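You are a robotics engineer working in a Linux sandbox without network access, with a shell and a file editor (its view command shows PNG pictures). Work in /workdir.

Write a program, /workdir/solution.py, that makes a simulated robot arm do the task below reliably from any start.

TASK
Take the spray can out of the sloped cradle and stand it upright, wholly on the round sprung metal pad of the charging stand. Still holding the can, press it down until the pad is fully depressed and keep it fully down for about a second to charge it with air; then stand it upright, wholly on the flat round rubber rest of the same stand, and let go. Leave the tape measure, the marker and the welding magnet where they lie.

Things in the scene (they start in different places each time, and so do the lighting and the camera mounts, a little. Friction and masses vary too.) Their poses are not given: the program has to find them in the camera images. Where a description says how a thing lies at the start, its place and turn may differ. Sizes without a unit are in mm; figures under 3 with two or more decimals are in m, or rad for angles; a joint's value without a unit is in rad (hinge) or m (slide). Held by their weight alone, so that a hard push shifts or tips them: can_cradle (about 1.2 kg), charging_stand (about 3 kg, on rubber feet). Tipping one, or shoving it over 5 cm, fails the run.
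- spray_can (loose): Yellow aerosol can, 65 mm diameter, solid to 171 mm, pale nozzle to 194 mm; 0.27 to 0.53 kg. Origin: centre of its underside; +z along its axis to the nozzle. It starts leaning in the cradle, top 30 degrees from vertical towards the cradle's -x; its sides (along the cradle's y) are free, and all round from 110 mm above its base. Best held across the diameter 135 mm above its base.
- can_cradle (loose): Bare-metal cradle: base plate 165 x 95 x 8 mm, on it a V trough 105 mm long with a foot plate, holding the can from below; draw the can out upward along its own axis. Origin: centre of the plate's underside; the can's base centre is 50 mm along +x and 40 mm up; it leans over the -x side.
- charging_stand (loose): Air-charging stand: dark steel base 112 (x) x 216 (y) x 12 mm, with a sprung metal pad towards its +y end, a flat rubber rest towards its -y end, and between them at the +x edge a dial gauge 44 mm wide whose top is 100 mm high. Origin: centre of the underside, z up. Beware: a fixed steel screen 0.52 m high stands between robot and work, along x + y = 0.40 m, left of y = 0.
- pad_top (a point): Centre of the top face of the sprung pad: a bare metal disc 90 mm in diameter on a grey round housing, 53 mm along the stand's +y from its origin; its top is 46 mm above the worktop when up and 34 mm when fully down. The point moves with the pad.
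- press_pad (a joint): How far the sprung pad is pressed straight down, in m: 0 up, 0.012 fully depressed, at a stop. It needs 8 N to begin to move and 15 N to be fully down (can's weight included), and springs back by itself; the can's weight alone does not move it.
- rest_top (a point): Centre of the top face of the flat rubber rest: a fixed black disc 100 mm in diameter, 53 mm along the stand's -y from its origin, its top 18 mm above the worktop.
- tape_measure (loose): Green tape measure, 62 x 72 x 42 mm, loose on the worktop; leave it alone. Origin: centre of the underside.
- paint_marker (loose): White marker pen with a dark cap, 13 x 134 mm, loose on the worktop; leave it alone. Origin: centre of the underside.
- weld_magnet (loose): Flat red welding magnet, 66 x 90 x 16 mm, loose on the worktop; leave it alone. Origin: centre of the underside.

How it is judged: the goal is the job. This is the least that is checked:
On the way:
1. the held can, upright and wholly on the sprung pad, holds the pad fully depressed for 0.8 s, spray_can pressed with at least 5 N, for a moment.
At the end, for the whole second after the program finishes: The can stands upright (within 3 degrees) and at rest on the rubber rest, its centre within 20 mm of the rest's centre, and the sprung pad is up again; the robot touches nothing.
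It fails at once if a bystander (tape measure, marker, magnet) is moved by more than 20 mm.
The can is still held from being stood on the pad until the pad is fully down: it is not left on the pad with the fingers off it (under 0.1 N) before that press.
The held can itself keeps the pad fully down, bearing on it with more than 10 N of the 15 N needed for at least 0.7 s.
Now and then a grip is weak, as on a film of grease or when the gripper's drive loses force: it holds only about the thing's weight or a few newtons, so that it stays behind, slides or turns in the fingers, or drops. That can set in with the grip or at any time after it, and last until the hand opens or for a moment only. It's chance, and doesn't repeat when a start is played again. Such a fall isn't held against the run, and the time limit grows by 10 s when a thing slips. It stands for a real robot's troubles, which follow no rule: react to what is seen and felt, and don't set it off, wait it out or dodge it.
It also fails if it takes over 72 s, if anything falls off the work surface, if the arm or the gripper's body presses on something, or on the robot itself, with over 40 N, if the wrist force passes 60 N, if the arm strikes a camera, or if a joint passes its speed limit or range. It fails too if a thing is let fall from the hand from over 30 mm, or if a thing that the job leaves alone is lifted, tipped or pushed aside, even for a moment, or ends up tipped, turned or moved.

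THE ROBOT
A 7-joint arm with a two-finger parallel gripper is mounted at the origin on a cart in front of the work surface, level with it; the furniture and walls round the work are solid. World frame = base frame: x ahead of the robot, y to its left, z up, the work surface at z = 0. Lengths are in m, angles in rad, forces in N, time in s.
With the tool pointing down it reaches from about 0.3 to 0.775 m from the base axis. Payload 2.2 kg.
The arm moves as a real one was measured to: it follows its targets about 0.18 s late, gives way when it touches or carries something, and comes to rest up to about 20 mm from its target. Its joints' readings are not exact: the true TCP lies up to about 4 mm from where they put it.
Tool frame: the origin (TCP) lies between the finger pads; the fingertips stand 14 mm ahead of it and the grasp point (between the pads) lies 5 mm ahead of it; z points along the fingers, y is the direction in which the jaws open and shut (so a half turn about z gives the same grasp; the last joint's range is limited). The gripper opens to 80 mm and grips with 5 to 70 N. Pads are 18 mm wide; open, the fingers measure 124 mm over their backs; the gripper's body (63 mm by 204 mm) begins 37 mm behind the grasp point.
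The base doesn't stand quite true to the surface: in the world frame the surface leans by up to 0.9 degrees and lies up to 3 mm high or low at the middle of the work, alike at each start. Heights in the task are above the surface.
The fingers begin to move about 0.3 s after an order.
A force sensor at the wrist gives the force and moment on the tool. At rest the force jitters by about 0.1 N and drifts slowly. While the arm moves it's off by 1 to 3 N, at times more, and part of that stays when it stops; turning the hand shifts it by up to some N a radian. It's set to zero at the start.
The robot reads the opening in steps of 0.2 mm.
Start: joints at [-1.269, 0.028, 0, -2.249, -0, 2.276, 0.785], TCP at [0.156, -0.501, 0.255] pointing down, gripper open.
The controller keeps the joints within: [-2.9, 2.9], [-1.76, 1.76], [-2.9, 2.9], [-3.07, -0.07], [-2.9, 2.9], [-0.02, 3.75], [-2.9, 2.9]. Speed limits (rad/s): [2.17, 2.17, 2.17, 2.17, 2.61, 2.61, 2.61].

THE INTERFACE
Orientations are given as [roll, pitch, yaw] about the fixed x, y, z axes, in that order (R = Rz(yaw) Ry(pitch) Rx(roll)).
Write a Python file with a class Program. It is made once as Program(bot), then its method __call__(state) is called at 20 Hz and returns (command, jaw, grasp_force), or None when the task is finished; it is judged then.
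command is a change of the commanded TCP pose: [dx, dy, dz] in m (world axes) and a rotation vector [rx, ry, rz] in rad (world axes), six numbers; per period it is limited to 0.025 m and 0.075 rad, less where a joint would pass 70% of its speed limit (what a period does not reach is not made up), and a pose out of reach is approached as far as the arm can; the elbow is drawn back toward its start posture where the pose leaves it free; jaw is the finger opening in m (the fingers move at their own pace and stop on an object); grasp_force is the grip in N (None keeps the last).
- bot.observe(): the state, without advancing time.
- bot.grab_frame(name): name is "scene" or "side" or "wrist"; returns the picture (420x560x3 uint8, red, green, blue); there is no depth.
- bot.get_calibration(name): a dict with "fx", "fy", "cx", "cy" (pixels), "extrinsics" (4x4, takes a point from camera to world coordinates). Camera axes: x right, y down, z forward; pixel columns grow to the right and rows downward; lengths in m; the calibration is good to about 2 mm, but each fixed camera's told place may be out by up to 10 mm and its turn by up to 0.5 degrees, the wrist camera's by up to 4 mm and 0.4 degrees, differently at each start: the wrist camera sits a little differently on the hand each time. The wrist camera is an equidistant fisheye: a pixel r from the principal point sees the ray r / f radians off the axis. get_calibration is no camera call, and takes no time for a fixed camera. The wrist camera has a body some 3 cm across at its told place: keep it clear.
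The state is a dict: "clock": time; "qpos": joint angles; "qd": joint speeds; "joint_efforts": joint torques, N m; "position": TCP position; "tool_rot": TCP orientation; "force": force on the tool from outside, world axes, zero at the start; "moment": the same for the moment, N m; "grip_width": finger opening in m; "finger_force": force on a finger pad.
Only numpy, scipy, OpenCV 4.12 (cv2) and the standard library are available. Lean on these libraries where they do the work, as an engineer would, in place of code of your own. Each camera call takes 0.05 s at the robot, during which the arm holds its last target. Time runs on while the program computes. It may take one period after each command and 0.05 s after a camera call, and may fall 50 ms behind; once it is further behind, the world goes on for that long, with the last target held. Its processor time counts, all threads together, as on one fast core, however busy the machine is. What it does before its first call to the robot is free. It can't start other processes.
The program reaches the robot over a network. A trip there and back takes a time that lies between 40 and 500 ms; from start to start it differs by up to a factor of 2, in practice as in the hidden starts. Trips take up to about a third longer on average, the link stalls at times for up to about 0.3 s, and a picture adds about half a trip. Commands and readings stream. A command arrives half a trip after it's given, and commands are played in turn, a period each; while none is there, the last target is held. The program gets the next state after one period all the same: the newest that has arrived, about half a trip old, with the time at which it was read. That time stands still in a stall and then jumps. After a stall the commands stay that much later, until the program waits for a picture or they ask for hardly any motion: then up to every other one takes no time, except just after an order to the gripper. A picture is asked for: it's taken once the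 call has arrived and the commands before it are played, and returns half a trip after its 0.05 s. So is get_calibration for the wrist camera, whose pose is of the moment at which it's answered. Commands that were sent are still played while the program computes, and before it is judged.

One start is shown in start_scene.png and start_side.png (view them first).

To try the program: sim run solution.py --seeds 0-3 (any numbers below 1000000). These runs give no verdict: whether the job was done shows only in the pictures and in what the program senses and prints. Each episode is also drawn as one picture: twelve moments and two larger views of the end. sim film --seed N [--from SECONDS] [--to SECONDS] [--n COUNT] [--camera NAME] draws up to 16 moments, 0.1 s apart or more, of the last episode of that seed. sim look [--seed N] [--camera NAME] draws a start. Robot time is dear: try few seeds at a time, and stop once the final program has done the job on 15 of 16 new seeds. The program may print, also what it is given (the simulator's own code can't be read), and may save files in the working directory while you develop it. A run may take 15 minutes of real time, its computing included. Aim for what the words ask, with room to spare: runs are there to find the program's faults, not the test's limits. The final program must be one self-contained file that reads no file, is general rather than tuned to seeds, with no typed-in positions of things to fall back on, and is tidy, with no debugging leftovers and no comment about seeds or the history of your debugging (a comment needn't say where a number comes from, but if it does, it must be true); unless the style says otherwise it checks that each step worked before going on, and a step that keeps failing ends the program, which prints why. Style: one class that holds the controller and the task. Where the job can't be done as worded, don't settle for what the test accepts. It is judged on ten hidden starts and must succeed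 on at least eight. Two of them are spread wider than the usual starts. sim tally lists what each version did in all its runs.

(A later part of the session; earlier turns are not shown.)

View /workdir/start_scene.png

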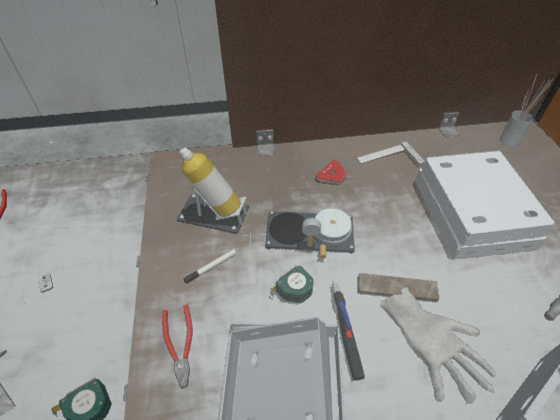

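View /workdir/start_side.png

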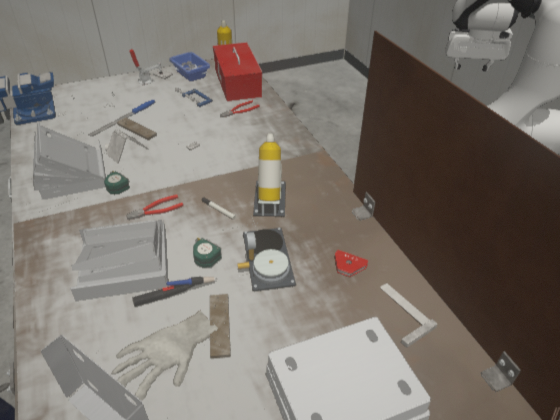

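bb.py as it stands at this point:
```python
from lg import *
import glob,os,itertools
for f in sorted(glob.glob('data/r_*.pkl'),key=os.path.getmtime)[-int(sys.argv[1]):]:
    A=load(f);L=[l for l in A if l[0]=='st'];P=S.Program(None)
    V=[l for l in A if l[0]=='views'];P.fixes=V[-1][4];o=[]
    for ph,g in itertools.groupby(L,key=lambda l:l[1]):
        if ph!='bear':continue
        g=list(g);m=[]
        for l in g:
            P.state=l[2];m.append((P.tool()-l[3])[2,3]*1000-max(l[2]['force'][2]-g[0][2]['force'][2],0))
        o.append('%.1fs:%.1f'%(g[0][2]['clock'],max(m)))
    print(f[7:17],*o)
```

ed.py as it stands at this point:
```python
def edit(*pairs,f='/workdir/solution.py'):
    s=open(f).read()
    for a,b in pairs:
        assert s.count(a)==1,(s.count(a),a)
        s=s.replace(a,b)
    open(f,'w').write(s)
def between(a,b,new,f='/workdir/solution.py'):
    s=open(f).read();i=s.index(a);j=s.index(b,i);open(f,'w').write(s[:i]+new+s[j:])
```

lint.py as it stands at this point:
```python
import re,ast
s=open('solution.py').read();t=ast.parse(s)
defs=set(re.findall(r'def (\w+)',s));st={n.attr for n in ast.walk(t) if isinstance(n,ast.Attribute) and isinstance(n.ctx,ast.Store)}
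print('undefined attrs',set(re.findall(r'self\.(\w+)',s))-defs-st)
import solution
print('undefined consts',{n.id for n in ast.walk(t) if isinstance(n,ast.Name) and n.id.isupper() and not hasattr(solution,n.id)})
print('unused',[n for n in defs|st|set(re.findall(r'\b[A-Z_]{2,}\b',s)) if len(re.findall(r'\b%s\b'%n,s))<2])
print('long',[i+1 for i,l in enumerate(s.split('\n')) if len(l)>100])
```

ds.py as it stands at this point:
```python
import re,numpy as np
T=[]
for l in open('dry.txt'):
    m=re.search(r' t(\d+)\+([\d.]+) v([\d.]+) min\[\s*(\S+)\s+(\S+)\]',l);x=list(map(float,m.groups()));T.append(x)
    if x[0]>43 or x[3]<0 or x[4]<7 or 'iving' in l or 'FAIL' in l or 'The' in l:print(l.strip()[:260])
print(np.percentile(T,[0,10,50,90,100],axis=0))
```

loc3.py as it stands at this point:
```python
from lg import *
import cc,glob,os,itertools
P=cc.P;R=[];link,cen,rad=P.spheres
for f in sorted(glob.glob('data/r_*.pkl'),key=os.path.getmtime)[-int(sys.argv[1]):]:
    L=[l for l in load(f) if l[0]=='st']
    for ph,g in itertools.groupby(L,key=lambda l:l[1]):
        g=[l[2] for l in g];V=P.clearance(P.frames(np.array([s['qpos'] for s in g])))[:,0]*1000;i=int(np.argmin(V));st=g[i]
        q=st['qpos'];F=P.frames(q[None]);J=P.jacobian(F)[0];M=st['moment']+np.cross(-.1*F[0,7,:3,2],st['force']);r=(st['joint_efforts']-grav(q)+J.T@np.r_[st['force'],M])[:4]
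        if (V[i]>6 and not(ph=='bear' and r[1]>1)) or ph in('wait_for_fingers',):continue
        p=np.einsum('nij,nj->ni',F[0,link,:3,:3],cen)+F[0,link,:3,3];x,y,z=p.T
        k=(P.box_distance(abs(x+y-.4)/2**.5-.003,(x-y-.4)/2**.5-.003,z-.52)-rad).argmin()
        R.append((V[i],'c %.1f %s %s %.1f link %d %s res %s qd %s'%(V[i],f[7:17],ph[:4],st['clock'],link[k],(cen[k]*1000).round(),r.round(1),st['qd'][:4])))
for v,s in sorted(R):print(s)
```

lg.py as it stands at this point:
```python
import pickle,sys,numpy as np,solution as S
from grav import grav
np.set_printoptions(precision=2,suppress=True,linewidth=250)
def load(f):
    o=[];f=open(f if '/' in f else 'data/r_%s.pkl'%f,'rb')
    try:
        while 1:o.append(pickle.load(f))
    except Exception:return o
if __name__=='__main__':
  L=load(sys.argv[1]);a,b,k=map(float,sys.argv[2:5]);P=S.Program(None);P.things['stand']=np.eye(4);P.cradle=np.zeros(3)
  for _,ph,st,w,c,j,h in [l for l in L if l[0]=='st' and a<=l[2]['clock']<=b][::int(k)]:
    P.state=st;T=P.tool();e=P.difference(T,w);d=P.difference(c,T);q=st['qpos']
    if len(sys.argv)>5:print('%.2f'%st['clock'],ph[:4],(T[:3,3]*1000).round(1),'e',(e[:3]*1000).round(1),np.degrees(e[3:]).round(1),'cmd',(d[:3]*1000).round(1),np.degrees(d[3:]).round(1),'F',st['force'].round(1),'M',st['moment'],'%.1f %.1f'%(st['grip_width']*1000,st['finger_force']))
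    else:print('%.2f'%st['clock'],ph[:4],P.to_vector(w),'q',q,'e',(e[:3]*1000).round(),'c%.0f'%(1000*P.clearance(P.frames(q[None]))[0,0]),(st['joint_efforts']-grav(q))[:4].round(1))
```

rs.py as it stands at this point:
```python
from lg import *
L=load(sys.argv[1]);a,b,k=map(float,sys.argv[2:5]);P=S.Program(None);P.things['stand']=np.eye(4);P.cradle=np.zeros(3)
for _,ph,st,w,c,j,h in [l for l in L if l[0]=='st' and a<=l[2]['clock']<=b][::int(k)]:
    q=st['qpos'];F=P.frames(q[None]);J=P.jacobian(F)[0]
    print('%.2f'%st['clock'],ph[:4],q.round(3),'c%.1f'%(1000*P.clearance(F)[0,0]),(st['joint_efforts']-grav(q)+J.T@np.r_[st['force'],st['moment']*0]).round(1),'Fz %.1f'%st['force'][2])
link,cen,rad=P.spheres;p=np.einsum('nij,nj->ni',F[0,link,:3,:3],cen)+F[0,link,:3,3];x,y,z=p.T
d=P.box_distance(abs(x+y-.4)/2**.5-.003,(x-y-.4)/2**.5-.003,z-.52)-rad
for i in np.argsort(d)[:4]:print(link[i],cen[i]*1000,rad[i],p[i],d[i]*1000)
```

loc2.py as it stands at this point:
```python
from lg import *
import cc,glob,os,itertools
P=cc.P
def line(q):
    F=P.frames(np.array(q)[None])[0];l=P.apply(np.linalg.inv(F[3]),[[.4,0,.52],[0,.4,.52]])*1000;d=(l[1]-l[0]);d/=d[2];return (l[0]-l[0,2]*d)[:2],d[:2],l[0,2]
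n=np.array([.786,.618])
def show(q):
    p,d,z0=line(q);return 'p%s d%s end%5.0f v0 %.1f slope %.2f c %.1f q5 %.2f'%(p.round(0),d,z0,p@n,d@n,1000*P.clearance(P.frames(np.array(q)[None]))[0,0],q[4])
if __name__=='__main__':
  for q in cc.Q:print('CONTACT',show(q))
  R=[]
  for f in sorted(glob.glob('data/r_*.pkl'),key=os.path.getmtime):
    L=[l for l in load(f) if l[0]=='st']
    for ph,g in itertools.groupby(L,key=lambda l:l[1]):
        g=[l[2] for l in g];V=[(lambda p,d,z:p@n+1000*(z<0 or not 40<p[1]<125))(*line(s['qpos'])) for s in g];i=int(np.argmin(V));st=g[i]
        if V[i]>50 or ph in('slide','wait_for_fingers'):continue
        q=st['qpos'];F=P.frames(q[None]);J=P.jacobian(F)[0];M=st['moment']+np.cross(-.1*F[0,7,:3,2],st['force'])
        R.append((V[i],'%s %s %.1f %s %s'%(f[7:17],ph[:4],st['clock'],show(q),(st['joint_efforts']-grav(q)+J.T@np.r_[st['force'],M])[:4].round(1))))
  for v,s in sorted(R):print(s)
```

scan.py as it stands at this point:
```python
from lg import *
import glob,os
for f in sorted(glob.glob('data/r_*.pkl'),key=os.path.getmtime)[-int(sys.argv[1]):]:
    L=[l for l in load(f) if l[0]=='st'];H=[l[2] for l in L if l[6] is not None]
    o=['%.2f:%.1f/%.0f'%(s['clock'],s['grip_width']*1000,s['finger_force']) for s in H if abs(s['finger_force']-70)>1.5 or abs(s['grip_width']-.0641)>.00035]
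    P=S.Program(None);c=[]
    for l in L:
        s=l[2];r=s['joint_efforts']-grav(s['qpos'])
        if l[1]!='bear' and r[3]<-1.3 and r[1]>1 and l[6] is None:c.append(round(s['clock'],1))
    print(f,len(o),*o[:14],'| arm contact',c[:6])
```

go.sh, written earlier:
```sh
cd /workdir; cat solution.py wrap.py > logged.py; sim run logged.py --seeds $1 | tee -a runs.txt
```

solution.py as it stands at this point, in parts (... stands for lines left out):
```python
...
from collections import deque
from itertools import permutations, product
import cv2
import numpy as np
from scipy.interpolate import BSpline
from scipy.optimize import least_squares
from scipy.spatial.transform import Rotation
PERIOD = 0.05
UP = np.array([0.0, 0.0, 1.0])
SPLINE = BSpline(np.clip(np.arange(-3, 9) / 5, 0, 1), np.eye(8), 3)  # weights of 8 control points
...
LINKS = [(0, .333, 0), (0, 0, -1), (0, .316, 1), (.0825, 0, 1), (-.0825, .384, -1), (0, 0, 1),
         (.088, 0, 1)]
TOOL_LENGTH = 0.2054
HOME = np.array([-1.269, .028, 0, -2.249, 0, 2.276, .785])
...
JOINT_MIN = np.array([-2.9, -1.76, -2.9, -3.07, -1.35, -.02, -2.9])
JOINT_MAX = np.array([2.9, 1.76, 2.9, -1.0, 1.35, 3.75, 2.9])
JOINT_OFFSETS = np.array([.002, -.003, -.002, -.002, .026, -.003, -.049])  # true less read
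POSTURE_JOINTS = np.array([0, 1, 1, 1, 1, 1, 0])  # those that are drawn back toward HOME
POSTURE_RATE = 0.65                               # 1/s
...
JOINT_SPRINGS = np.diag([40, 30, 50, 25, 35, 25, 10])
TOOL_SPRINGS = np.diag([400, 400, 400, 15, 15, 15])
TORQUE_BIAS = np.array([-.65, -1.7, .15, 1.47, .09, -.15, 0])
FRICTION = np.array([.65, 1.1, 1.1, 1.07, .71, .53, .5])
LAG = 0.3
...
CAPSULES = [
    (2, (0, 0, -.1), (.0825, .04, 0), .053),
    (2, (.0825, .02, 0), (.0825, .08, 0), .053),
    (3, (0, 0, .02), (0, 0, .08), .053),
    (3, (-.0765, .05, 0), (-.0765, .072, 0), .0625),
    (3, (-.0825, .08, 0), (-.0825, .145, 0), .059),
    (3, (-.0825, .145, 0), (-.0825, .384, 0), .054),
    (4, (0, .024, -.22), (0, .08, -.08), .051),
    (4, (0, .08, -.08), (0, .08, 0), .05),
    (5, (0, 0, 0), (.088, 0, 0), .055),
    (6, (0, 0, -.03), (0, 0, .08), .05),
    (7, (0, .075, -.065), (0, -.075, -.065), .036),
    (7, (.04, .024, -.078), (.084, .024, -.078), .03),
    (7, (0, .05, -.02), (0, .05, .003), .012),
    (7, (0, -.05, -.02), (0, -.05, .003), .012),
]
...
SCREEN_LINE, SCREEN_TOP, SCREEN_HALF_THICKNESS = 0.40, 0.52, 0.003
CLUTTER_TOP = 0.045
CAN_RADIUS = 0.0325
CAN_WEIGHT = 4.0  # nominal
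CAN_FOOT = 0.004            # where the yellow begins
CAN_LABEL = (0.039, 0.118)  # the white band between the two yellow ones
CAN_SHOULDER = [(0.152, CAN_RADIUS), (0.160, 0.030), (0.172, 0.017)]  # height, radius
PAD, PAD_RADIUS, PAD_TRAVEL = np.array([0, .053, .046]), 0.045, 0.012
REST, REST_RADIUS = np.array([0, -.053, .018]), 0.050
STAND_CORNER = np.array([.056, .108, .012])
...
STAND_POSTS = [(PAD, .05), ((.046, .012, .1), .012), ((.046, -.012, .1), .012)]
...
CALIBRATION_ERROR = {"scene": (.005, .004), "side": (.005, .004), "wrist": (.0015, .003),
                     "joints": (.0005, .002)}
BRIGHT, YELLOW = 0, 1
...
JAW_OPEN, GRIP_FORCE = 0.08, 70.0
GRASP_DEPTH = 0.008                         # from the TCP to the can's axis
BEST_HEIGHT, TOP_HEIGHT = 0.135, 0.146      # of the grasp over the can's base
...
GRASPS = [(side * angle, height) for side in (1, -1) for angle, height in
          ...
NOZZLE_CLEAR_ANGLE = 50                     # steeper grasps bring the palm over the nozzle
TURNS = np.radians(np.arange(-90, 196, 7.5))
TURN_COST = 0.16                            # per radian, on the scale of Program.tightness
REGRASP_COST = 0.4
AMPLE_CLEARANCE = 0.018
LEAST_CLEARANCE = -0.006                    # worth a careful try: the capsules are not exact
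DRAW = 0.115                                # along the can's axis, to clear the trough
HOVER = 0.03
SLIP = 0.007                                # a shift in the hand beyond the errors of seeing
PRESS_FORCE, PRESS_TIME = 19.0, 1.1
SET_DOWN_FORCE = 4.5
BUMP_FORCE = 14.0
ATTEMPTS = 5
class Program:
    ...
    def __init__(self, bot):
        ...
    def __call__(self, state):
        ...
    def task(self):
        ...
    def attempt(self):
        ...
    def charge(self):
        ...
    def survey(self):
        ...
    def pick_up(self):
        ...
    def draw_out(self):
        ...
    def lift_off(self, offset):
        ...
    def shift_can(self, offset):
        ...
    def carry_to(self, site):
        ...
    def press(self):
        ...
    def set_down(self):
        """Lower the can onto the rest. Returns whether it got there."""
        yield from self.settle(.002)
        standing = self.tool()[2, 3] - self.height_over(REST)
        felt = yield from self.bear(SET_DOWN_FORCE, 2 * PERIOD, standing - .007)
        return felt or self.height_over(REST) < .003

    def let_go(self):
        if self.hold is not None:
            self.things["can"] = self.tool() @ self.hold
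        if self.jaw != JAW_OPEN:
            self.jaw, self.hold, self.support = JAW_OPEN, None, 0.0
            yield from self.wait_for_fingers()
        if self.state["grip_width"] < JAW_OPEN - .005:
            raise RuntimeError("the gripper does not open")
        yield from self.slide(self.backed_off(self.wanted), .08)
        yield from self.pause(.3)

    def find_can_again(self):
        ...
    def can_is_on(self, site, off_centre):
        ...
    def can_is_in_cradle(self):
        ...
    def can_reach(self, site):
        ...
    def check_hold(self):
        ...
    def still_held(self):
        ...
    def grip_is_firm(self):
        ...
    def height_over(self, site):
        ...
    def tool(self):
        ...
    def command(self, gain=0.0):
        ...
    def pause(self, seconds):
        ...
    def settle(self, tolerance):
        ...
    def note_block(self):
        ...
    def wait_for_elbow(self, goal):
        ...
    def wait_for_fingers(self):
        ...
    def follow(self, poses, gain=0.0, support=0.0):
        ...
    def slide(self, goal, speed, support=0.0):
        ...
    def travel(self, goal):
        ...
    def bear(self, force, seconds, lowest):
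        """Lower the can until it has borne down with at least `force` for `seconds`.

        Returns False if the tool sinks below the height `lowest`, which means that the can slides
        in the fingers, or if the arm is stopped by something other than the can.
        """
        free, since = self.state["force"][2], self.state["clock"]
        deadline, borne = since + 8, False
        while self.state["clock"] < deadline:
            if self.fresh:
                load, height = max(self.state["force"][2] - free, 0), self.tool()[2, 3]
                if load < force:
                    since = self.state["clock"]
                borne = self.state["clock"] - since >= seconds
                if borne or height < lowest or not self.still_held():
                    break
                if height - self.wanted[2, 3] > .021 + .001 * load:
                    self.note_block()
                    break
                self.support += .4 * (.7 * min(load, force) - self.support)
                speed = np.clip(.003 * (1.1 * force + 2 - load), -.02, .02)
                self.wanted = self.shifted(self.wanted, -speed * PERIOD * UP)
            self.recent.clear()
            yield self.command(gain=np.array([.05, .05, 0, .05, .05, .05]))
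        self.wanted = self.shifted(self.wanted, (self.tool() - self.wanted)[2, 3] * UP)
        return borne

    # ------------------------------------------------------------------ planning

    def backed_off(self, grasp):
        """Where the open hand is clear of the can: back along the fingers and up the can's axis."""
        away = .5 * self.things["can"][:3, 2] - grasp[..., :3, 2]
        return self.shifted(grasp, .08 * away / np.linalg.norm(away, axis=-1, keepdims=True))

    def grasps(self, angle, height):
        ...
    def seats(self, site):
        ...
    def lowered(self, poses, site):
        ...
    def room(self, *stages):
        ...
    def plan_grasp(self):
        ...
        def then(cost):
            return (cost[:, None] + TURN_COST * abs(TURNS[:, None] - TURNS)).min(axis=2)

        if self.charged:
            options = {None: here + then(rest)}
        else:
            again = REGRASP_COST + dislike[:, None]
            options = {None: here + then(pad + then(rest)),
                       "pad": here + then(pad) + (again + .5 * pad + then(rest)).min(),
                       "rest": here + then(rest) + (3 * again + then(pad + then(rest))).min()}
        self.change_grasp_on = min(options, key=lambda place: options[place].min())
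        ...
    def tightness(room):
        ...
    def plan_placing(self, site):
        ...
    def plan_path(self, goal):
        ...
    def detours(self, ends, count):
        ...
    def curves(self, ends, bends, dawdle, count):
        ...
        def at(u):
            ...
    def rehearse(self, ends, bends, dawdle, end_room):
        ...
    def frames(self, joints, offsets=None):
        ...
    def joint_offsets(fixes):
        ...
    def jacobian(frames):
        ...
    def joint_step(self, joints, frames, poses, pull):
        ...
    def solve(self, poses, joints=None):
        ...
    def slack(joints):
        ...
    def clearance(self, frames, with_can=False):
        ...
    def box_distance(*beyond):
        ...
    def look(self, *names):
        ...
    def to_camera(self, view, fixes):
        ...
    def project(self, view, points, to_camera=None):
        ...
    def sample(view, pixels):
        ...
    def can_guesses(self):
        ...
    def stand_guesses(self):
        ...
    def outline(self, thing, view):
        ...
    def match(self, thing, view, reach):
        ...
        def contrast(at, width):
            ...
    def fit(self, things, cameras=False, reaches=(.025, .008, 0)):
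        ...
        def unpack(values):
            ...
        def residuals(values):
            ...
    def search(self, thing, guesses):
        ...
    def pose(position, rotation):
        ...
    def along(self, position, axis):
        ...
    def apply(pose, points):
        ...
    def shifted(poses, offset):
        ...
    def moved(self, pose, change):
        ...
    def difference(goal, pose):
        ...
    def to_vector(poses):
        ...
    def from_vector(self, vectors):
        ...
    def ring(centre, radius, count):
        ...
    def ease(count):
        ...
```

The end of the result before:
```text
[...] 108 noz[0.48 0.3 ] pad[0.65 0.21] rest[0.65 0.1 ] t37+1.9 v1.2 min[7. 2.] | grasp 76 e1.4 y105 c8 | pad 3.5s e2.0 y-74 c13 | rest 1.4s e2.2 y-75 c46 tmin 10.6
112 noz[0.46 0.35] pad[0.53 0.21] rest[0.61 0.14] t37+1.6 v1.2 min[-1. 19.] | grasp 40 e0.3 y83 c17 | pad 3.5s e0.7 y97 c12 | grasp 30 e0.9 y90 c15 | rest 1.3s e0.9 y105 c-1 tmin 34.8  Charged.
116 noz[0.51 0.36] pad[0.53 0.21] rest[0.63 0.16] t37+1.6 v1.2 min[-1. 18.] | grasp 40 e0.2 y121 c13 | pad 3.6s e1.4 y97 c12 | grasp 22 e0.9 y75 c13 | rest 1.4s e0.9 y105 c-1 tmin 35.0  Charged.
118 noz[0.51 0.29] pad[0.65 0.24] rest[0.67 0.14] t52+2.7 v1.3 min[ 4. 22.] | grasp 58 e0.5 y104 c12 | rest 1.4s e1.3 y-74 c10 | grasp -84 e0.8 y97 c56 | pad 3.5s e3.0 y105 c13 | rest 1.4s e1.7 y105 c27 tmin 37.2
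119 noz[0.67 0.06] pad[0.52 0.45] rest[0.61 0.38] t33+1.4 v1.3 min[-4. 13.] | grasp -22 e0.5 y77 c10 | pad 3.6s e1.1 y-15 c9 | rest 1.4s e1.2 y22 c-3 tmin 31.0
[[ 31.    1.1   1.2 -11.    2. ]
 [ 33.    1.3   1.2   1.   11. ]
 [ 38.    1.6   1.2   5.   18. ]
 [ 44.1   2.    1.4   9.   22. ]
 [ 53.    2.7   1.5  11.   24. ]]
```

```bash
cd /workdir; export OMP_NUM_THREADS=1 OPENBLAS_NUM_THREADS=1; sed -i "s/\*1000-max(/*1000-.7*max(/" bb.py; python3 bb.py 24 | xargs; python3 - <<'E'
from ed import *
edit(("> .021 + .001 * load","> .021 + .0007 * load"),
("self.height_over(REST) < .003","self.height_over(REST) < .005"),
("""        yield from self.slide(self.backed_off(self.wanted), .08)
""","""        ways_out = np.array([self.backed_off(self.wanted, rise) for rise in (.5, 1.5, 5)])
        yield from self.slide(ways_out[self.room(ways_out).clip(None, .01).argmax()], .08)
"""),
("def backed_off(self, grasp):","def backed_off(self, grasp, rise=.5):"),
("away = .5 * self.things","away = rise * self.things"))
E
python3 lint.py; python3 dry.py 90 210 | sed 's/The hand pressed .. mm down on the pad.//' > dry.txt; python3 ds.py
```

```text
34422023.p 34362759.p 26.4s:9.7 35.4s:6.9 34375888.p 16.7s:14.3 38.1s:6.4 34361084.p 28.5s:14.6 38.5s:7.5 768490532. 23.2s:6.6 36.6s:16.2 46.4s:7.7 822642177. 20.5s:10.0 29.4s:8.4 822720273. 25.2s:10.2 33.6s:7.0 822644513. 29.9s:10.8 38.6s:8.0 822640667. 19.3s:15.7 38.9s:6.4 860627831. 29.1s:10.8 37.2s:8.7 866457448. 22.5s:10.8 33.9s:11.3 1022635283 1022638061 16.1s:17.6 26.3s:11.6 36.1s:8.5 1022654291 12.5s:17.3 27.4s:9.3 45.5s:8.1 1022638903 13.4s:17.8 22.6s:19.2 31.5s:18.3 40.9s:11.5 51.0s:8.1 1065052588 14.6s:17.6 26.2s:7.2 43.4s:6.6 1064967967 13.8s:17.2 28.0s:8.1 37.8s:13.5 1084608750 13.4s:19.4 28.7s:19.3 39.4s:9.2 1081383983 14.7s:18.1 26.3s:10.6 43.6s:6.9 1688637277 19.6s:10.8 38.8s:6.9 1688607630 19.9s:13.9 39.7s:8.7 2044139163 29.3s:6.5 38.9s:22.0 57.7s:12.9 67.3s:6.2 2044138431 27.2s:12.9 36.0s:10.2 52.3s:11.0 62.1s:6.5 2531216449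 26.7s:27.0 37.5s:6.3
undefined attrs set()
undefined consts set()
unused ['__init__', '__call__', 'CC_STAT_AREA', 'TCP', 'BORDER_REPLICATE', 'INTER_LINEAR']
long []
98 noz[0.46 0.33] pad[0.67 0.23] rest[0.66 0.13] t53+2.5 v1.4 min[11. 21.] | grasp 58 e0.5 y98 c14 | rest 1.4s e1.5 y-74 c16 | grasp -84 e1.4 y97 c51 | pad 3.6s e1.8 y97 c20 | rest 1.4s e1.2 y97 c55 tmin 21.6
104 noz[0.5  0.38] pad[0.64 0.21] rest[0.66 0.11] t48+2.3 v1.2 min[ 3. 17.] | grasp 58 e0.5 y110 c10 | rest 1.3s e1.2 y-67 c12 | grasp 74 e1.7 y-74 c39 | pad 3.5s e1.8 y-67 c4 | rest 1.4s e2.4 y-67 c21 tmin 40.0
108 noz[0.48 0.3 ] pad[0.65 0.21] rest[0.65 0.1 ] t37+1.9 v1.2 min[7. 2.] | grasp 76 e1.4 y105 c8 | pad 3.5s e2.0 y-74 c13 | rest 1.4s e2.2 y-75 c46 tmin 10.6
112 noz[0.46 0.35] pad[0.53 0.21] rest[0.61 0.14] t37+1.6 v1.2 min[-1. 19.] | grasp 40 e0.3 y83 c17 | pad 3.5s e0.7 y97 c12 | grasp 30 e0.9 y90 c15 | rest 1.3s e0.9 y105 c-1 tmin 34.8  Charged.
116 noz[0.51 0.36] pad[0.53 0.21] rest[0.63 0.16] t37+1.6 v1.2 min[-1. 18.] | grasp 40 e0.2 y121 c13 | pad 3.6s e1.4 y97 c12 | grasp 22 e0.9 y75 c13 | rest 1.4s e0.9 y105 c-1 tmin 35.0  Charged.
118 noz[0.51 0.29] pad[0.65 0.24] rest[0.67 0.14] t52+2.5 v1.3 min[ 4. 22.] | grasp 58 e0.5 y104 c12 | rest 1.4s e1.3 y-74 c10 | grasp -84 e0.8 y97 c56 | pad 3.5s e3.0 y105 c13 | rest 1.4s e1.7 y105 c27 tmin 37.2
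119 noz[0.67 0.06] pad[0.52 0.45] rest[0.61 0.38] t33+1.3 v1.3 min[-4. 13.] | grasp -22 e0.5 y77 c10 | pad 3.6s e1.1 y-15 c9 | rest 1.4s e1.2 y22 c-3 tmin 31.0
120 noz[0.52 0.36] pad[0.64 0.14] rest[0.66 0.04] t41+1.8 v1.2 min[-1. 23.] | grasp 58 e0.5 y119 c11 | pad 3.5s e1.8 y-67 c4 | rest 1.4s e1.7 y-67 c29 tmin 27.7
122 noz[0.55 0.35] pad[0.63 0.15] rest[0.67 0.05] t48+2.2 v1.2 min[ 8. 17.] | grasp 50 e1.3 y117 c9 | rest 1.4s e1.5 y-67 c17 | grasp 74 e1.0 y-82 c62 | pad 3.5s e1.6 y-82 c36 | rest 1.3s e3.0 y-82 c60 tmin 10.6
132 noz[0.55 0.36] pad[0.54 0.21] rest[0.61 0.14] t46+2.1 v1.2 min[-2.  6.] | grasp 40 e0.8 y134 c9 | pad 3.6s e0.9 y97 c11 | grasp 58 e1.2 y112 c4 | rest 1.3s e1.4 y-67 c1 tmin 42.4  Charged.
134 noz[0.49 0.39] pad[0.64 0.19] rest[0.69 0.1 ] t48+2.2 v1.2 min[11. 20.] | grasp 50 e0.4 y120 c13 | rest 1.4s e1.6 y-82 c15 | grasp 74 e1.6 y-82 c40 | pad 3.5s e1.9 y-74 c24 | rest 1.4s e2.9 y-82 c39 tmin 22.1
143 noz[0.66 0.17] pad[0.48 0.49] rest[0.53 0.4 ] t41+1.9 v1.2 min[-1. 12.] | grasp -40 e1.2 y100 c8 | pad 3.7s e1.0 y119 c-1 | grasp 22 e1.2 y142 c9 | rest 1.4s e1.3 y142 c8 tmin 25.0  Charged.
146 noz[0.56 0.31] pad[0.63 0.18] rest[0.67 0.08] t40+1.7 v1.2 min[-2. 17.] | grasp 66 e2.1 y124 c6 | pad 3.5s e1.2 y-67 c4 | rest 1.4s e1.8 y-75 c36 tmin 26.5
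147 noz[0.67 0.09] pad[0.54 0.46] rest[0.6  0.38] t35+1.2 v1.3 min[-4. 17.] | grasp -22 e0.9 y100 c9 | pad 3.6s e1.1 y97 c4 | rest 1.4s e1.5 y15 c-4 tmin 32.6
155 noz[0.61 0.15] pad[0.48 0.48] rest[0.51 0.38] t40+1.8 v1.3 min[-1. 15.] | grasp -40 e1.2 y107 c8 | pad 3.6s e1.6 y90 c-1 | grasp 22 e0.8 y142 c14 | rest 1.4s e1.3 y142 c8 tmin 23.9  Charged.
157 noz[0.62 0.17] pad[0.47 0.48] rest[0.51 0.38] t44+1.7 v1.3 min[ 0. 19.] | grasp -40 e0.9 y111 c6 | pad 3.6s e1.5 y90 c0 | grasp 22 e1.2 y134 c12 | rest 1.5s e0.9 y135 c8 tmin 26.8  Charged.
179 noz[0.67 0.08] pad[0.51 0.46] rest[0.61 0.41] t40+1.6 v1.4 min[-8. 13.] | grasp -30 e0.7 y77 c13 | pad 3.6s e1.2 y-22 c7 | grasp -30 e1.1 y-22 c9 | rest 1.4s e0.7 y37 c-7 tmin 38.6  Charged.
183 noz[0.67 0.15] pad[0.53 0.47] rest[0.6 0.4] t39+1.7 v1.4 min[-2. 17.] | grasp -40 e0.5 y90 c11 | pad 3.5s e1.5 y-15 c0 | grasp -22 e1.8 y0 c10 | rest 1.4s e0.7 y29 c-2 tmin 36.6  Charged.
188 noz[0.54 0.34] pad[0.53 0.2 ] rest[0.61 0.13] t46+2.2 v1.2 min[3. 5.] | grasp 40 e0.3 y113 c11 | pad 3.5s e1.5 y89 c12 | grasp 58 e0.6 y112 c6 | rest 1.4s e1.3 y-67 c5 tmin 41.7  Charged.
191 noz[0.65 0.14] pad[0.57 0.48] rest[0.57 0.37] t34+1.3 v1.4 min[-1. 23.] | grasp -30 e1.1 y112 c1 | pad 3.7s e1.2 y52 c-1 | rest 1.4s e1.4 y-30 c4 tmin 22.8
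194 noz[0.51 0.4 ] pad[0.64 0.23] rest[0.67 0.13] t52+2.6 v1.4 min[ 6. 19.] | grasp 58 e1.0 y125 c9 | rest 1.4s e1.4 y-74 c14 | grasp -84 e1.0 y97 c62 | pad 3.5s e2.1 y105 c17 | rest 1.3s e1.6 y105 c34 tmin 37.3
197 noz[0.62 0.17] pad[0.52 0.45] rest[0.6  0.39] t43+1.8 v1.4 min[-3. 18.] | grasp -40 e1.0 y113 c8 | pad 3.5s e1.4 y-22 c3 | grasp -22 e1.0 y-14 c11 | rest 1.4s e1.2 y22 c-3 tmin 40.5  Charged.
198 noz[0.54 0.4 ] pad[0.65 0.23] rest[0.65 0.12] t54+2.5 v1.3 min[ 5. 16.] | grasp 58 e2.8 y139 c6 | rest 1.4s e1.3 y-67 c13 | grasp -84 e0.8 y97 c71 | pad 3.5s e1.9 y97 c20 | rest 1.4s e2.2 y97 c61 tmin 10.9
200 noz[0.52 0.36] pad[0.64 0.21] rest[0.63 0.11] t48+2.3 v1.2 min[5. 4.] | grasp 58 e1.5 y117 c9 | rest 1.4s e1.2 y-60 c13 | grasp 74 e0.7 y-74 c51 | pad 3.5s e1.8 y-67 c7 | rest 1.4s e2.3 y-67 c38 tmin 39.2
208 noz[0.56 0.38] pad[0.66 0.21] rest[0.67 0.11] t49+2.3 v1.4 min[ 4. 16.] | grasp -50 e1.6 y-40 c4 | rest 1.4s e1.7 y105 c8 | grasp -84 e1.3 y97 c54 | pad 3.5s e2.6 y97 c30 | rest 1.3s e1.7 y97 c55 tmin 12.3
[[31.   1.2  1.2 -8.   2. ]
 [33.   1.3  1.2 -1.  10. ]
 [38.   1.7  1.3  5.  18. ]
 [43.1  1.9  1.4  8.1 23. ]
 [54.   2.6  1.4 11.  24. ]]
```

```bash
cd /workdir; export OMP_NUM_THREADS=1 OPENBLAS_NUM_THREADS=1; python3 - <<'E'
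from ed import *
edit(("""            options = {None: here + then(pad + then(rest)),
                       "pad": here + then(pad) + (again + .5 * pad + then(rest)).min(),
                       "rest": here + then(rest) + (3 * again + then(pad + then(rest))).min()}
""","""            both = then(pad + then(rest))
            options = {None: here + both,
                       "pad": here + then(pad) + (again + .5 * pad + then(rest)).min(),
                       "rest": here + then(rest) + (again + REGRASP_COST + both).min()}
"""))
E
python3 dry.py 90 210 | sed 's/The hand pressed .. mm down on the pad.//' > dry.txt; python3 ds.py | grep -v 'min\[ *[3-9]\.\|min\[1[0-9]'; grep -c "| rest.*| grasp" dry.txt; sh go.sh 101-101;  python3 loc3.py 1
```

```text
112 noz[0.46 0.35] pad[0.53 0.21] rest[0.61 0.14] t37+1.6 v1.2 min[-1. 19.] | grasp 40 e0.3 y83 c17 | pad 3.5s e0.7 y97 c12 | grasp 30 e0.9 y90 c15 | rest 1.3s e0.9 y105 c-1 tmin 34.8  Charged.
116 noz[0.51 0.36] pad[0.53 0.21] rest[0.63 0.16] t37+1.6 v1.2 min[-1. 18.] | grasp 40 e0.2 y121 c13 | pad 3.6s e1.4 y97 c12 | grasp 22 e0.9 y75 c13 | rest 1.4s e0.9 y105 c-1 tmin 35.0  Charged.
119 noz[0.67 0.06] pad[0.52 0.45] rest[0.61 0.38] t33+1.3 v1.3 min[-4. 13.] | grasp -22 e0.5 y77 c10 | pad 3.6s e1.1 y-15 c9 | rest 1.4s e1.2 y22 c-3 tmin 31.0
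120 noz[0.52 0.36] pad[0.64 0.14] rest[0.66 0.04] t41+1.9 v1.2 min[-1. 23.] | grasp 58 e0.5 y119 c11 | pad 3.5s e1.8 y-67 c4 | rest 1.4s e1.7 y-67 c29 tmin 27.7
132 noz[0.55 0.36] pad[0.54 0.21] rest[0.61 0.14] t46+2.3 v1.2 min[-2.  6.] | grasp 40 e0.8 y134 c9 | pad 3.6s e0.9 y97 c11 | grasp 58 e1.2 y112 c4 | rest 1.3s e1.4 y-67 c1 tmin 42.4  Charged.
147 noz[0.67 0.09] pad[0.54 0.46] rest[0.6  0.38] t35+1.2 v1.3 min[-4. 17.] | grasp -22 e0.9 y100 c9 | pad 3.6s e1.1 y97 c4 | rest 1.4s e1.5 y15 c-4 tmin 32.6
179 noz[0.67 0.08] pad[0.51 0.46] rest[0.61 0.41] t40+1.7 v1.4 min[-8. 13.] | grasp -30 e0.7 y77 c13 | pad 3.6s e1.2 y-22 c7 | grasp -30 e1.1 y-22 c9 | rest 1.4s e0.7 y37 c-7 tmin 38.6  Charged.
183 noz[0.67 0.15] pad[0.53 0.47] rest[0.6 0.4] t39+1.7 v1.4 min[-2. 17.] | grasp -40 e0.5 y90 c11 | pad 3.5s e1.5 y-15 c0 | grasp -22 e1.8 y0 c10 | rest 1.4s e0.7 y29 c-2 tmin 36.6  Charged.
191 noz[0.65 0.14] pad[0.57 0.48] rest[0.57 0.37] t34+1.2 v1.4 min[-1. 23.] | grasp -30 e1.1 y112 c1 | pad 3.7s e1.2 y52 c-1 | rest 1.4s e1.4 y-30 c4 tmin 22.8
197 noz[0.62 0.17] pad[0.52 0.45] rest[0.6  0.39] t43+1.6 v1.4 min[-3. 18.] | grasp -40 e1.0 y113 c8 | pad 3.5s e1.4 y-22 c3 | grasp -22 e1.0 y-14 c11 | rest 1.4s e1.2 y22 c-3 tmin 40.5  Charged.
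[[31.   1.1  1.2 -8.   2. ]
 [33.   1.3  1.2 -0.  10. ]
 [38.   1.6  1.3  5.  18. ]
 [48.   2.2  1.4  9.  23. ]
 [54.   2.6  1.4 11.  24. ]]
16
seed 101: stopped at 72.00 s: out of time (72.0 s, 4.72 s of it while the program computed)
  peaks (forces smoothed over 0.04 s; joint_speed as a share of its limit): {'wrist_N': 19.58, 'joint_speed': 0.53}
  printed:
    /workdir/data/r_3157579136.pkl
    7.3 plan share 0.87 can [635.4 237.4  41.4] lean 31.0 pad [488.  487.2  48.7] rest [524.5 388.   19.7] grasp [ 97.5   0.  -30. ] 0.146 None
    18.2 wait_for_fingers None err [ 0.5  0.3 -0.2] [-0.  -0.   0.1] clr [ 1.1 23.3] w 64.2 ff 70 
    19.5 see True 0.94 on stand [  57.1 -245.2   70.1] [  2.9 -28. ] vs expected: top [ 0.1  1.2 -0.8] [-0.2  0.8]
    21.4 see True 0.94 on stand [  60.8 -291.3  150.3] [  2.9 -27.4] vs expected: top [-0.5 -1.2 -1.1] [0.  0.5]
    27.0 see True 0.79 on stand [-5.1 54.1 69.3] [ 1.3 -0.8] vs expected: top [ 0.2  0.8 -0.1] [ 0.5 -0.5]
    31.6 bear False err [-0.   0.9  0. ] [-0.3  0.3  0.2] clr [ 5.8 87.9] w 64.2 ff 70 F19 above lowest 20.9
    The hand pressed 5 mm down on the pad.
    The pad did not go fully down: taking the can to the rest for a new grasp.
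    33.6 see True 0.78 on stand [ 2.5 56.4 74.3] [-0.4 -0.5] vs expected: top [-0.1 -0.  -0.2] [-0.1 -0.2]
    38.9 see True 0.74 on stand [-11.4 -51.9  44.5] [3.  0.2] vs expected: top [ 0.2 -0.2 -0.4] [-0.4  0.7]
    42.1 bear True err [0.7 1.9 0. ] [0.2 0.  0.1] clr [ 8.  59.8] w 64.2 ff 70 F4 above lowest 8.1
    44.6 see True 0.96 on stand [ -2.  -55.9  18.4] [0.3 0.2] vs expected: top [ 0.3 -0.7 -0.7] [0.2 0.2]
    44.6 plan share 0.96 can [522.8 384.   19.6] lean 0.7 pad [487.7 486.7  48.6] rest [523.6 387.4  19.2] grasp [-45.   0. -22.] 0.146 None
    49.3 wait_for_fingers None err [ 1.5 -0.3 -0. ] [ 0.  -0.2 -0.1] clr [ 9.  55.6] w 64.2 ff 48 
    The grasp failed.
    51.9 see True 0.97 on stand [ -2.8 -56.2  16.5] [ 0.3 -0.5] vs expected: top [-0.5 -0.6 -0.1] [ 0.  -0.2]
    51.9 plan share 0.97 can [522.  383.8  19.3] lean 0.9 pad [487.5 487.3  49.3] rest [523.6 387.8  20.8] grasp [-45.   0. -22.] 0.146 None
    56.6 wait_for_fingers None err [0.9 0.1 0.6] [ 0.1 -0.3 -0. ] clr [ 8.9 55.2] w 64.2 ff 70 
    58.0 see True 0.72 on stand [  2.3 -56.8  47.6] [-0.6 -0.2] vs expected: top [ 0.8 -0.2  0.6] [-0.6  0.4]
    60.4 see True 0.70 on stand [-0.8 54.8 74.5] [ 0.4 -0.7] vs expected: top [ 0.2 -0.5  1.6] [ 0.4 -0.7]
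    65.5 bear True err [-2.8  1.5  0. ] [0.1 0.4 0.1] clr [ 9.3 93.7] w 64.2 ff 70 F19 above lowest 14.0
    The hand pressed 12 mm down on the pad.
    67.8 see True 0.75 on stand [-2.1 60.3 79.1] [ 0.  -0.6] vs expected: top [ 0.2 -0.  -0.2] [-0.2 -0. ]
    70.4 see True 0.72 on stand [-10.1 -40.9  47.3] [ 1.2 -1.2] vs expected: top [-0.6  0.3 -0.9] [-0.3  0.2]
seed 101 drawn, picture: /workdir/pics/film_43_101.png
1 run
[ 1.4  0.1  2.3 -2.8 -0.4 -3.5  0.1  1.2]
c 1.1 3157579136 slid 18.2 link 3 [-76.  72.   0.] res [-3.4 -0.5 -2.7  2.7] qd [ 0. -0. -0.  0.]
c 1.9 3157579136 sett 17.4 link 3 [-76.  72.   0.] res [-2.6 -0.2 -2.2  2.7] qd [ 0.01  0.01 -0.    0.  ]
c 5.7 3157579136 slid 31.9 link 3 [-76.  72.   0.] res [-2.4  2.2 -3.   1.3] qd [ 0. -0. -0. -0.]
c 5.9 3157579136 bear 31.5 link 3 [-76.  72.   0.] res [-2.5  3.4 -3.4 -0.6] qd [ 0.   -0.   -0.   -0.01]
```

```bash
cd /workdir; export OMP_NUM_THREADS=1 OPENBLAS_NUM_THREADS=1; python3 lg.py 3157579136 28.5 32.2 3 f; python3 rs.py 3157579136 28.5 31.9 4; python3 - <<'E'
from loc2 import *
for l in load('3157579136'):
    if l[0]=='st' and any(abs(l[2]['clock']-t)<.026 for t in(18.2,31.5,65.4)):print(l[2]['clock'],show(l[2]['qpos']),l[2]['qpos'].round(4).tolist())
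E
python3 scan.py 1;python3 lg.py 3157579136 7.3 18.3 10; python3 lg.py 3157579136 49.1 50 1 f | awk '{print $1,$(NF-1),$NF}' | xargs
```

```text
28.51 sett [489.2 479.  214.4] e [-1.9 -1.5 -3.9] [-0.2  0.5  0.3] cmd [ 9.6  7.3 20.2] [-0.1 -1.1 -0.2] F [ 2.3 -4.4 -6.4] M [-1.06 -0.55 -0.08] 64.2 70.0
28.66 sett [490.  479.8 215.3] e [-1.1 -0.7 -3. ] [-0.1  0.3  0.2] cmd [ 8.7  6.1 20.1] [-0.1 -1.  -0.1] F [ 2.5 -4.7 -6.7] M [-1.07 -0.56 -0.08] 64.2 70.0
28.81 sett [491.  480.6 216.4] e [-0.2 -0.  -2. ] [0.  0.2 0.1] cmd [ 6.6  4.2 19.8] [-0.3 -0.9  0.1] F [ 1.9 -4.5 -6.4] M [-1.07 -0.55 -0.07] 64.2 70.0
28.90 bear [491.5 480.8 217. ] e [0.3 0.3 0.6] [0.1 0.1 0. ] cmd [ 5.4  3.1 16. ] [-0.2 -1.   0.5] F [ 2.3 -4.5 -6.3] M [-1.06 -0.55 -0.08] 64.2 70.0
29.11 bear [491.9 481.1 218.4] e [0.8 0.5 3. ] [ 0.2 -0.  -0.1] cmd [ 5.2  3.2 12.2] [-0.2 -0.9  0.7] F [ 1.9 -4.3 -6.4] M [-1.09 -0.53 -0.05] 64.2 70.0
29.26 bear [492.  481.1 218.8] e [0.9 0.5 6.4] [ 0.2 -0.1 -0.1] cmd [5.7 3.9 6.4] [-0.1 -0.9  0.7] F [ 1.7 -4.7 -6.4] M [-1.08 -0.53 -0.05] 64.2 70.0
29.41 bear [492.1 481.1 218.7] e [1.  0.5 9.3] [ 0.2 -0.1 -0.2] cmd [5.7 4.  3. ] [-0.1 -0.9  0.8] F [ 1.7 -4.5 -6.3] M [-1.08 -0.55 -0.05] 64.2 70.0
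29.56 bear [492.3 481.  218.3] e [ 1.2  0.5 11.9] [ 0.3 -0.1 -0.1] cmd [5.4 4.  0.3] [-0.2 -0.8  0.8] F [ 1.7 -4.7 -6.3] M [-1.06 -0.54 -0.06] 64.2 70.0
29.71 bear [492.3 480.9 216.2] e [ 1.1  0.3 12.8] [ 0.3 -0.2 -0.1] cmd [ 5.3  4.1 -0.8] [-0.3 -0.7  0.8] F [ 2.2 -4.6 -5.8] M [-1.08 -0.53 -0.06] 64.2 70.0
29.86 bear [492.1 480.9 212.5] e [ 0.9  0.3 12.1] [ 0.3 -0.2 -0.1] cmd [ 5.4  4.1 -0.1] [-0.4 -0.7  0.8] F [ 2.3 -4.3 -6.4] M [-1.09 -0.53 -0.08] 64.2 70.0
30.01 bear [492.  480.8 208.8] e [ 0.8  0.3 11.4] [ 0.2 -0.2 -0.1] cmd [5.4 4.2 0.6] [-0.3 -0.7  0.8] F [ 2.3 -4.2 -6.3] M [-1.09 -0.51 -0.08] 64.2 70.0
30.16 bear [491.9 480.7 205.6] e [ 0.8  0.2 11.2] [ 0.2 -0.2 -0.1] cmd [5.4 4.2 0.7] [-0.3 -0.7  0.7] F [ 2.4 -4.4 -6.1] M [-1.08 -0.52 -0.07] 64.2 70.0
30.31 bear [491.8 481.1 204.7] e [ 0.6  0.5 13.3] [ 0.2 -0.1 -0.1] cmd [ 5.2  3.5 -4.1] [-0.5 -0.6  0.8] F [ 2.1 -4.6 -3.8] M [-1.01 -0.32 -0.05] 64.2 70.0
30.46 bear [491.9 481.1 204.7] e [ 0.7  0.5 16.3] [ 0.2 -0.1 -0.2] cmd [ 4.9  3.3 -8.1] [-0.5 -0.6  0.9] F [ 1.8 -4.7 -2.7] M [-0.97 -0.16 -0.  ] 64.2 70.0
30.61 bear [491.8 481.2 204.5] e [ 0.7  0.6 19.1] [ 0.3 -0.  -0.2] cmd [  4.7   2.8 -12.9] [-0.8 -0.6  1. ] F [ 2.  -4.8  0.1] M [-0.83  0.05  0.02] 64.2 70.0
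30.62 bear [491.8 481.2 204.5] e [ 0.7  0.6 20.1] [ 0.3 -0.  -0.2] cmd [  4.5   2.6 -15.6] [-0.9 -0.5  1.1] F [ 1.8 -4.8  0.3] M [-0.82  0.07  0.02] 64.2 70.0
30.91 bear [491.9 481.  202.2] e [ 0.7  0.5 20.8] [ 0.3 -0.  -0.3] cmd [  4.2   2.4 -18.3] [-1.1 -0.5  1.2] F [ 2.2 -4.9  1.8] M [-0.59  0.13 -0.03] 64.2 70.0
31.05 bear [491.8 480.7 201.2] e [ 0.6  0.1 22.8] [ 0.3 -0.1 -0.3] cmd [  4.2   2.6 -21.7] [-1.2 -0.4  1.3] F [ 1.9 -4.4  2.1] M [-0.39  0.14 -0.05] 64.2 70.0
31.21 bear [491.7 480.4 200.5] e [ 0.5 -0.1 25.1] [ 0.3 -0.2 -0.3] cmd [  4.6   3.1 -24.8] [-1.1 -0.2  1.3] F [ 2.3 -4.   2.6] M [-0.22  0.17 -0.1 ] 64.2 70.0
31.36 bear [491.5 480.1 199.4] e [ 0.4 -0.5 27. ] [ 0.3 -0.3 -0.2] cmd [  5.6   4.3 -27.2] [-1.1  0.1  1.4] F [ 2.1 -3.2  3.3] M [-0.03  0.17 -0.14] 64.2 70.0
31.51 bear [491.4 479.8 198.5] e [ 0.2 -0.8 29.2] [ 0.3 -0.4 -0.2] cmd [  6.8   5.6 -29.9] [-1.1  0.3  1.4] F [ 2.4 -2.9  4. ] M [ 0.1   0.16 -0.17] 64.2 70.0
31.66 slid [491.3 479.6 198. ] e [ 0.2 -0.9 -0.2] [ 0.4 -0.4 -0.2] cmd [6.9 6.3 1. ] [-2.1  1.   1.1] F [ 2.4 -2.7  4.2] M [ 0.17  0.15 -0.18] 64.2 70.0
31.81 slid [491.4 479.4 197.8] e [ 0.3 -1.1 -0.5] [ 0.4 -0.4 -0.2] cmd [6.9 6.8 2.6] [-2.4  1.2  1. ] F [ 2.3 -2.6  4.4] M [ 0.22  0.22 -0.17] 64.2 70.0
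31.96 slid [491.4 480.2 199.3] e [ 0.2 -0.4  1.1] [ 0.4 -0.3 -0.1] cmd [7.1 6.4 2.2] [-2.5  1.1  0.9] F [ 1.6 -4.7  2.9] M [-0.43  0.38 -0.02] 64.2 70.0
32.11 slid [491.5 481.2 202.3] e [0.3 0.6 3.2] [ 0.4 -0.1  0.3] cmd [ 5.8  4.6 -0. ] [-2.5  0.4  0.1] F [ 2.  -4.8  1.8] M [-0.68  0.16 -0.01] 64.2 70.0
28.51 sett [ 0.37  0.54  0.34 -1.71  0.46  2.25 -0.9 ] c8.9 [-3.7 -2.  -4.2  1.9  0.3  0.7  0.1] Fz -6.4
28.71 sett [ 0.38  0.54  0.34 -1.71  0.46  2.25 -0.9 ] c9.1 [-3.8 -1.9 -4.3  1.6  0.3  0.7 -0.1] Fz -6.7
28.90 bear [ 0.38  0.54  0.34 -1.71  0.46  2.26 -0.9 ] c9.4 [-3.6 -2.2 -4.1  1.8  0.3  0.7 -0.2] Fz -6.3
29.11 bear [ 0.38  0.54  0.34 -1.71  0.47  2.26 -0.9 ] c9.7 [-3.3 -2.  -3.9  1.   0.4  0.5 -0.3] Fz -6.4
29.30 bear [ 0.38  0.54  0.34 -1.71  0.47  2.26 -0.9 ] c9.9 [-3.4 -1.6 -4.   0.4  0.4  0.6 -0.5] Fz -6.2
29.51 bear [ 0.38  0.54  0.33 -1.71  0.47  2.26 -0.91] c9.9 [-3.4  0.3 -4.1 -0.5  0.3  0.6 -0.5] Fz -6.3
29.71 bear [ 0.39  0.54  0.33 -1.71  0.47  2.26 -0.91] c9.4 [-3.6  0.3 -4.1 -0.2  0.4  0.7 -0.5] Fz -5.8
29.90 bear [ 0.39  0.55  0.33 -1.71  0.48  2.27 -0.92] c8.3 [-3.5 -0.1 -4.   0.1  0.4  0.7 -0.5] Fz -5.9
30.11 bear [ 0.39  0.56  0.33 -1.71  0.48  2.28 -0.92] c7.3 [-3.7  0.  -4.2 -0.1  0.3  0.7 -0.5] Fz -6.1
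30.31 bear [ 0.39  0.56  0.32 -1.71  0.48  2.28 -0.92] c7.0 [-3.5 -0.2 -4.1  0.1  0.4  0.8 -0.6] Fz -3.8
30.50 bear [ 0.39  0.56  0.32 -1.71  0.48  2.28 -0.92] c7.0 [-3.4  0.1 -3.9 -0.1  0.4  0.8 -0.6] Fz -2.2
30.62 bear [ 0.4   0.56  0.32 -1.71  0.48  2.28 -0.92] c6.9 [-3.3 -0.1 -3.9  0.2  0.4  0.9 -0.6] Fz 0.3
30.91 bear [ 0.4   0.56  0.32 -1.71  0.48  2.28 -0.93] c6.5 [-3.4  0.6 -3.9  0.1  0.4  0.9 -0.6] Fz 1.8
31.11 bear [ 0.4   0.56  0.32 -1.72  0.49  2.29 -0.93] c6.3 [-3.1  1.3 -3.9 -0.1  0.3  0.9 -0.6] Fz 2.5
31.31 bear [ 0.4   0.56  0.32 -1.72  0.49  2.29 -0.93] c6.1 [-2.6  2.5 -3.6 -0.5  0.3  0.8 -0.6] Fz 3.0
31.51 bear [ 0.4   0.56  0.32 -1.72  0.49  2.3  -0.94] c5.9 [-2.4  3.2 -3.4 -0.5  0.3  0.9 -0.6] Fz 4.0
31.71 slid [ 0.4   0.56  0.32 -1.73  0.49  2.3  -0.94] c5.8 [-2.3  4.5 -3.3 -0.7  0.3  0.8 -0.6] Fz 4.4
3 [-76.5  72.    0. ] 0.0625 [0.29 0.18 0.57] 5.758329686186156
3 [-76.5  61.    0. ] 0.0625 [0.28 0.17 0.58] 6.446567752461413
3 [-76.5  50.    0. ] 0.0625 [0.28 0.17 0.59] 8.844222965969943
3 [ 0.  0. 20.] 0.053 [0.22 0.1  0.56] 13.414355257903347
[ 1.4  0.1  2.3 -2.8 -0.4 -3.5  0.1  1.2]
18.2167 p[-155.  123.] d[-0.98  0.64] end  -73 v0 -45.9 slope -0.38 c 1.1 q5 0.66 [-0.3356, 0.8809, 0.4708, -1.421, 0.6553, 1.8545, -1.1087]
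31.5083 p[-5. 69.] d[-0.2  -0.02] end  214 v0 38.7 slope -0.17 c 5.9 q5 0.49 [0.3981, 0.5612, 0.3182, -1.7235, 0.4882, 2.2957, -0.9358]
65.3833 p[-2. 67.] d[0.12 0.02] end  318 v0 39.9 slope 0.11 c 9.4 q5 -0.40 [1.0214, 0.5462, -0.1989, -1.7387, -0.4049, 2.3647, 2.3449]
data/r_3157579136.pkl 0 | arm contact []
8.15 trav [ 0.68  0.54  0.36  1.4   0.   -0.18] q [ 0.23  0.32  0.33 -1.62  0.01  2.06 -0.04] e [-7.  3. -1.] c61 [-0.2 -1.  -0.9  2.6]
8.64 trav [ 0.68  0.27  0.4   1.42  0.01 -0.24] q [ 0.2   0.32  0.27 -1.59  0.06  2.02 -0.15] e [-53. 126. -25.] c63 [-8.1 -2.5 -6.   3.5]
9.15 trav [ 0.69  0.02  0.34  1.54  0.07 -0.53] q [-0.07  0.34  0.17 -1.47  0.24  1.86 -0.58] e [-20.  85.  67.] c62 [ 8.2 -0.7  6.4  1.6]
9.65 trav [ 0.7   0.09  0.24  1.7   0.15 -0.92] q [-0.25  0.44  0.16 -1.46  0.45  1.8  -0.91] e [-16. -55. 110.] c45 [2.4 3.2 3.3 0.4]
10.15 trav [ 0.7   0.15  0.22  1.75  0.17 -1.04] q [-0.34  0.74  0.29 -1.36  0.66  1.71 -1.1 ] e [ -5. -46.  18.] c25 [ 0.8 -2.4  1.6  2.8]
10.65 trav [ 0.7   0.15  0.22  1.75  0.17 -1.04] q [-0.33  0.85  0.36 -1.3   0.71  1.69 -1.1 ] e [-1.  3. -1.] c15 [-1.8 -1.5  1.   2.8]
11.14 trav [ 0.7   0.15  0.22  1.75  0.17 -1.04] q [-0.34  0.85  0.37 -1.3   0.71  1.69 -1.1 ] e [1. 1. 4.] c17 [-1.6 -0.6  1.   2.2]
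11.65 trav [ 0.7   0.15  0.22  1.75  0.17 -1.04] q [-0.35  0.85  0.39 -1.3   0.7   1.69 -1.1 ] e [0. 1. 5.] c19 [-1.6 -0.7  1.   2.3]
12.15 trav [ 0.7   0.15  0.22  1.75  0.17 -1.04] q [-0.36  0.85  0.4  -1.3   0.69  1.69 -1.1 ] e [-1.  3.  5.] c20 [-1.7 -0.7  1.   2.3]
12.65 trav [ 0.7   0.15  0.22  1.75  0.17 -1.04] q [-0.37  0.85  0.41 -1.3   0.68  1.69 -1.1 ] e [-1.  2.  5.] c21 [-1.7 -0.7  1.   2.3]
13.15 trav [ 0.7   0.15  0.22  1.75  0.17 -1.04] q [-0.37  0.86  0.42 -1.3   0.67  1.69 -1.09] e [-2.  2.  5.] c22 [-1.7 -0.7  1.   2.3]
13.65 trav [ 0.7   0.15  0.22  1.75  0.17 -1.04] q [-0.38  0.86  0.42 -1.3   0.67  1.69 -1.09] e [-2.  1.  5.] c22 [-1.7 -0.7  1.   2.3]
14.15 trav [ 0.7   0.15  0.22  1.75  0.17 -1.04] q [-0.38  0.86  0.43 -1.3   0.66  1.69 -1.09] e [-2.  1.  5.] c23 [-1.7 -0.7  1.   2.3]
15.37 slid [ 0.7   0.17  0.21  1.75  0.17 -1.04] q [-0.38  0.86  0.43 -1.3   0.66  1.69 -1.09] e [  2. -11.  15.] c24 [-0.8 -0.2  1.2  1.6]
15.87 slid [ 0.69  0.21  0.19  1.75  0.17 -1.04] q [-0.37  0.87  0.45 -1.35  0.66  1.76 -1.09] e [  8. -18.  18.] c19 [ 0.3 -0.9  1.6  0.5]
16.37 sett [ 0.69  0.24  0.17  1.75  0.17 -1.04] q [-0.35  0.87  0.47 -1.41  0.66  1.84 -1.1 ] e [ 3. -9.  8.] c6 [ 0.1 -0.7  1.4  0.5]
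16.87 sett [ 0.69  0.24  0.17  1.75  0.17 -1.04] q [-0.34  0.88  0.47 -1.42  0.66  1.85 -1.11] e [-0. -2.  2.] c2 [-0.6 -0.9  0.6  2.1]
17.37 sett [ 0.69  0.24  0.17  1.75  0.17 -1.04] q [-0.34  0.88  0.47 -1.42  0.66  1.85 -1.11] e [-0. -2.  1.] c2 [-0.1 -0.6  0.8  2.4]
17.87 wait [ 0.69  0.24  0.17  1.75  0.17 -1.04] q [-0.34  0.88  0.47 -1.42  0.66  1.85 -1.11] e [-1. -0.  0.] c1 [-0.4 -0.7  0.7  2.5]
49.13 65.1 0.7 49.18 64.2 70.0 49.23 64.2 70.0 49.28 64.2 70.0 49.33 64.2 48.0 49.38 64.5 40.3 49.43 64.5 39.5 49.48 64.5 39.4 49.53 64.5 39.4 49.58 64.5 39.4 49.63 64.5 39.4 49.68 64.5 39.4 49.73 66.1 0.0 49.78 69.9 0.0 49.83 74.5 0.0 49.88 78.1 0.0 49.93 79.2 0.0 49.98 79.7 0.0
```

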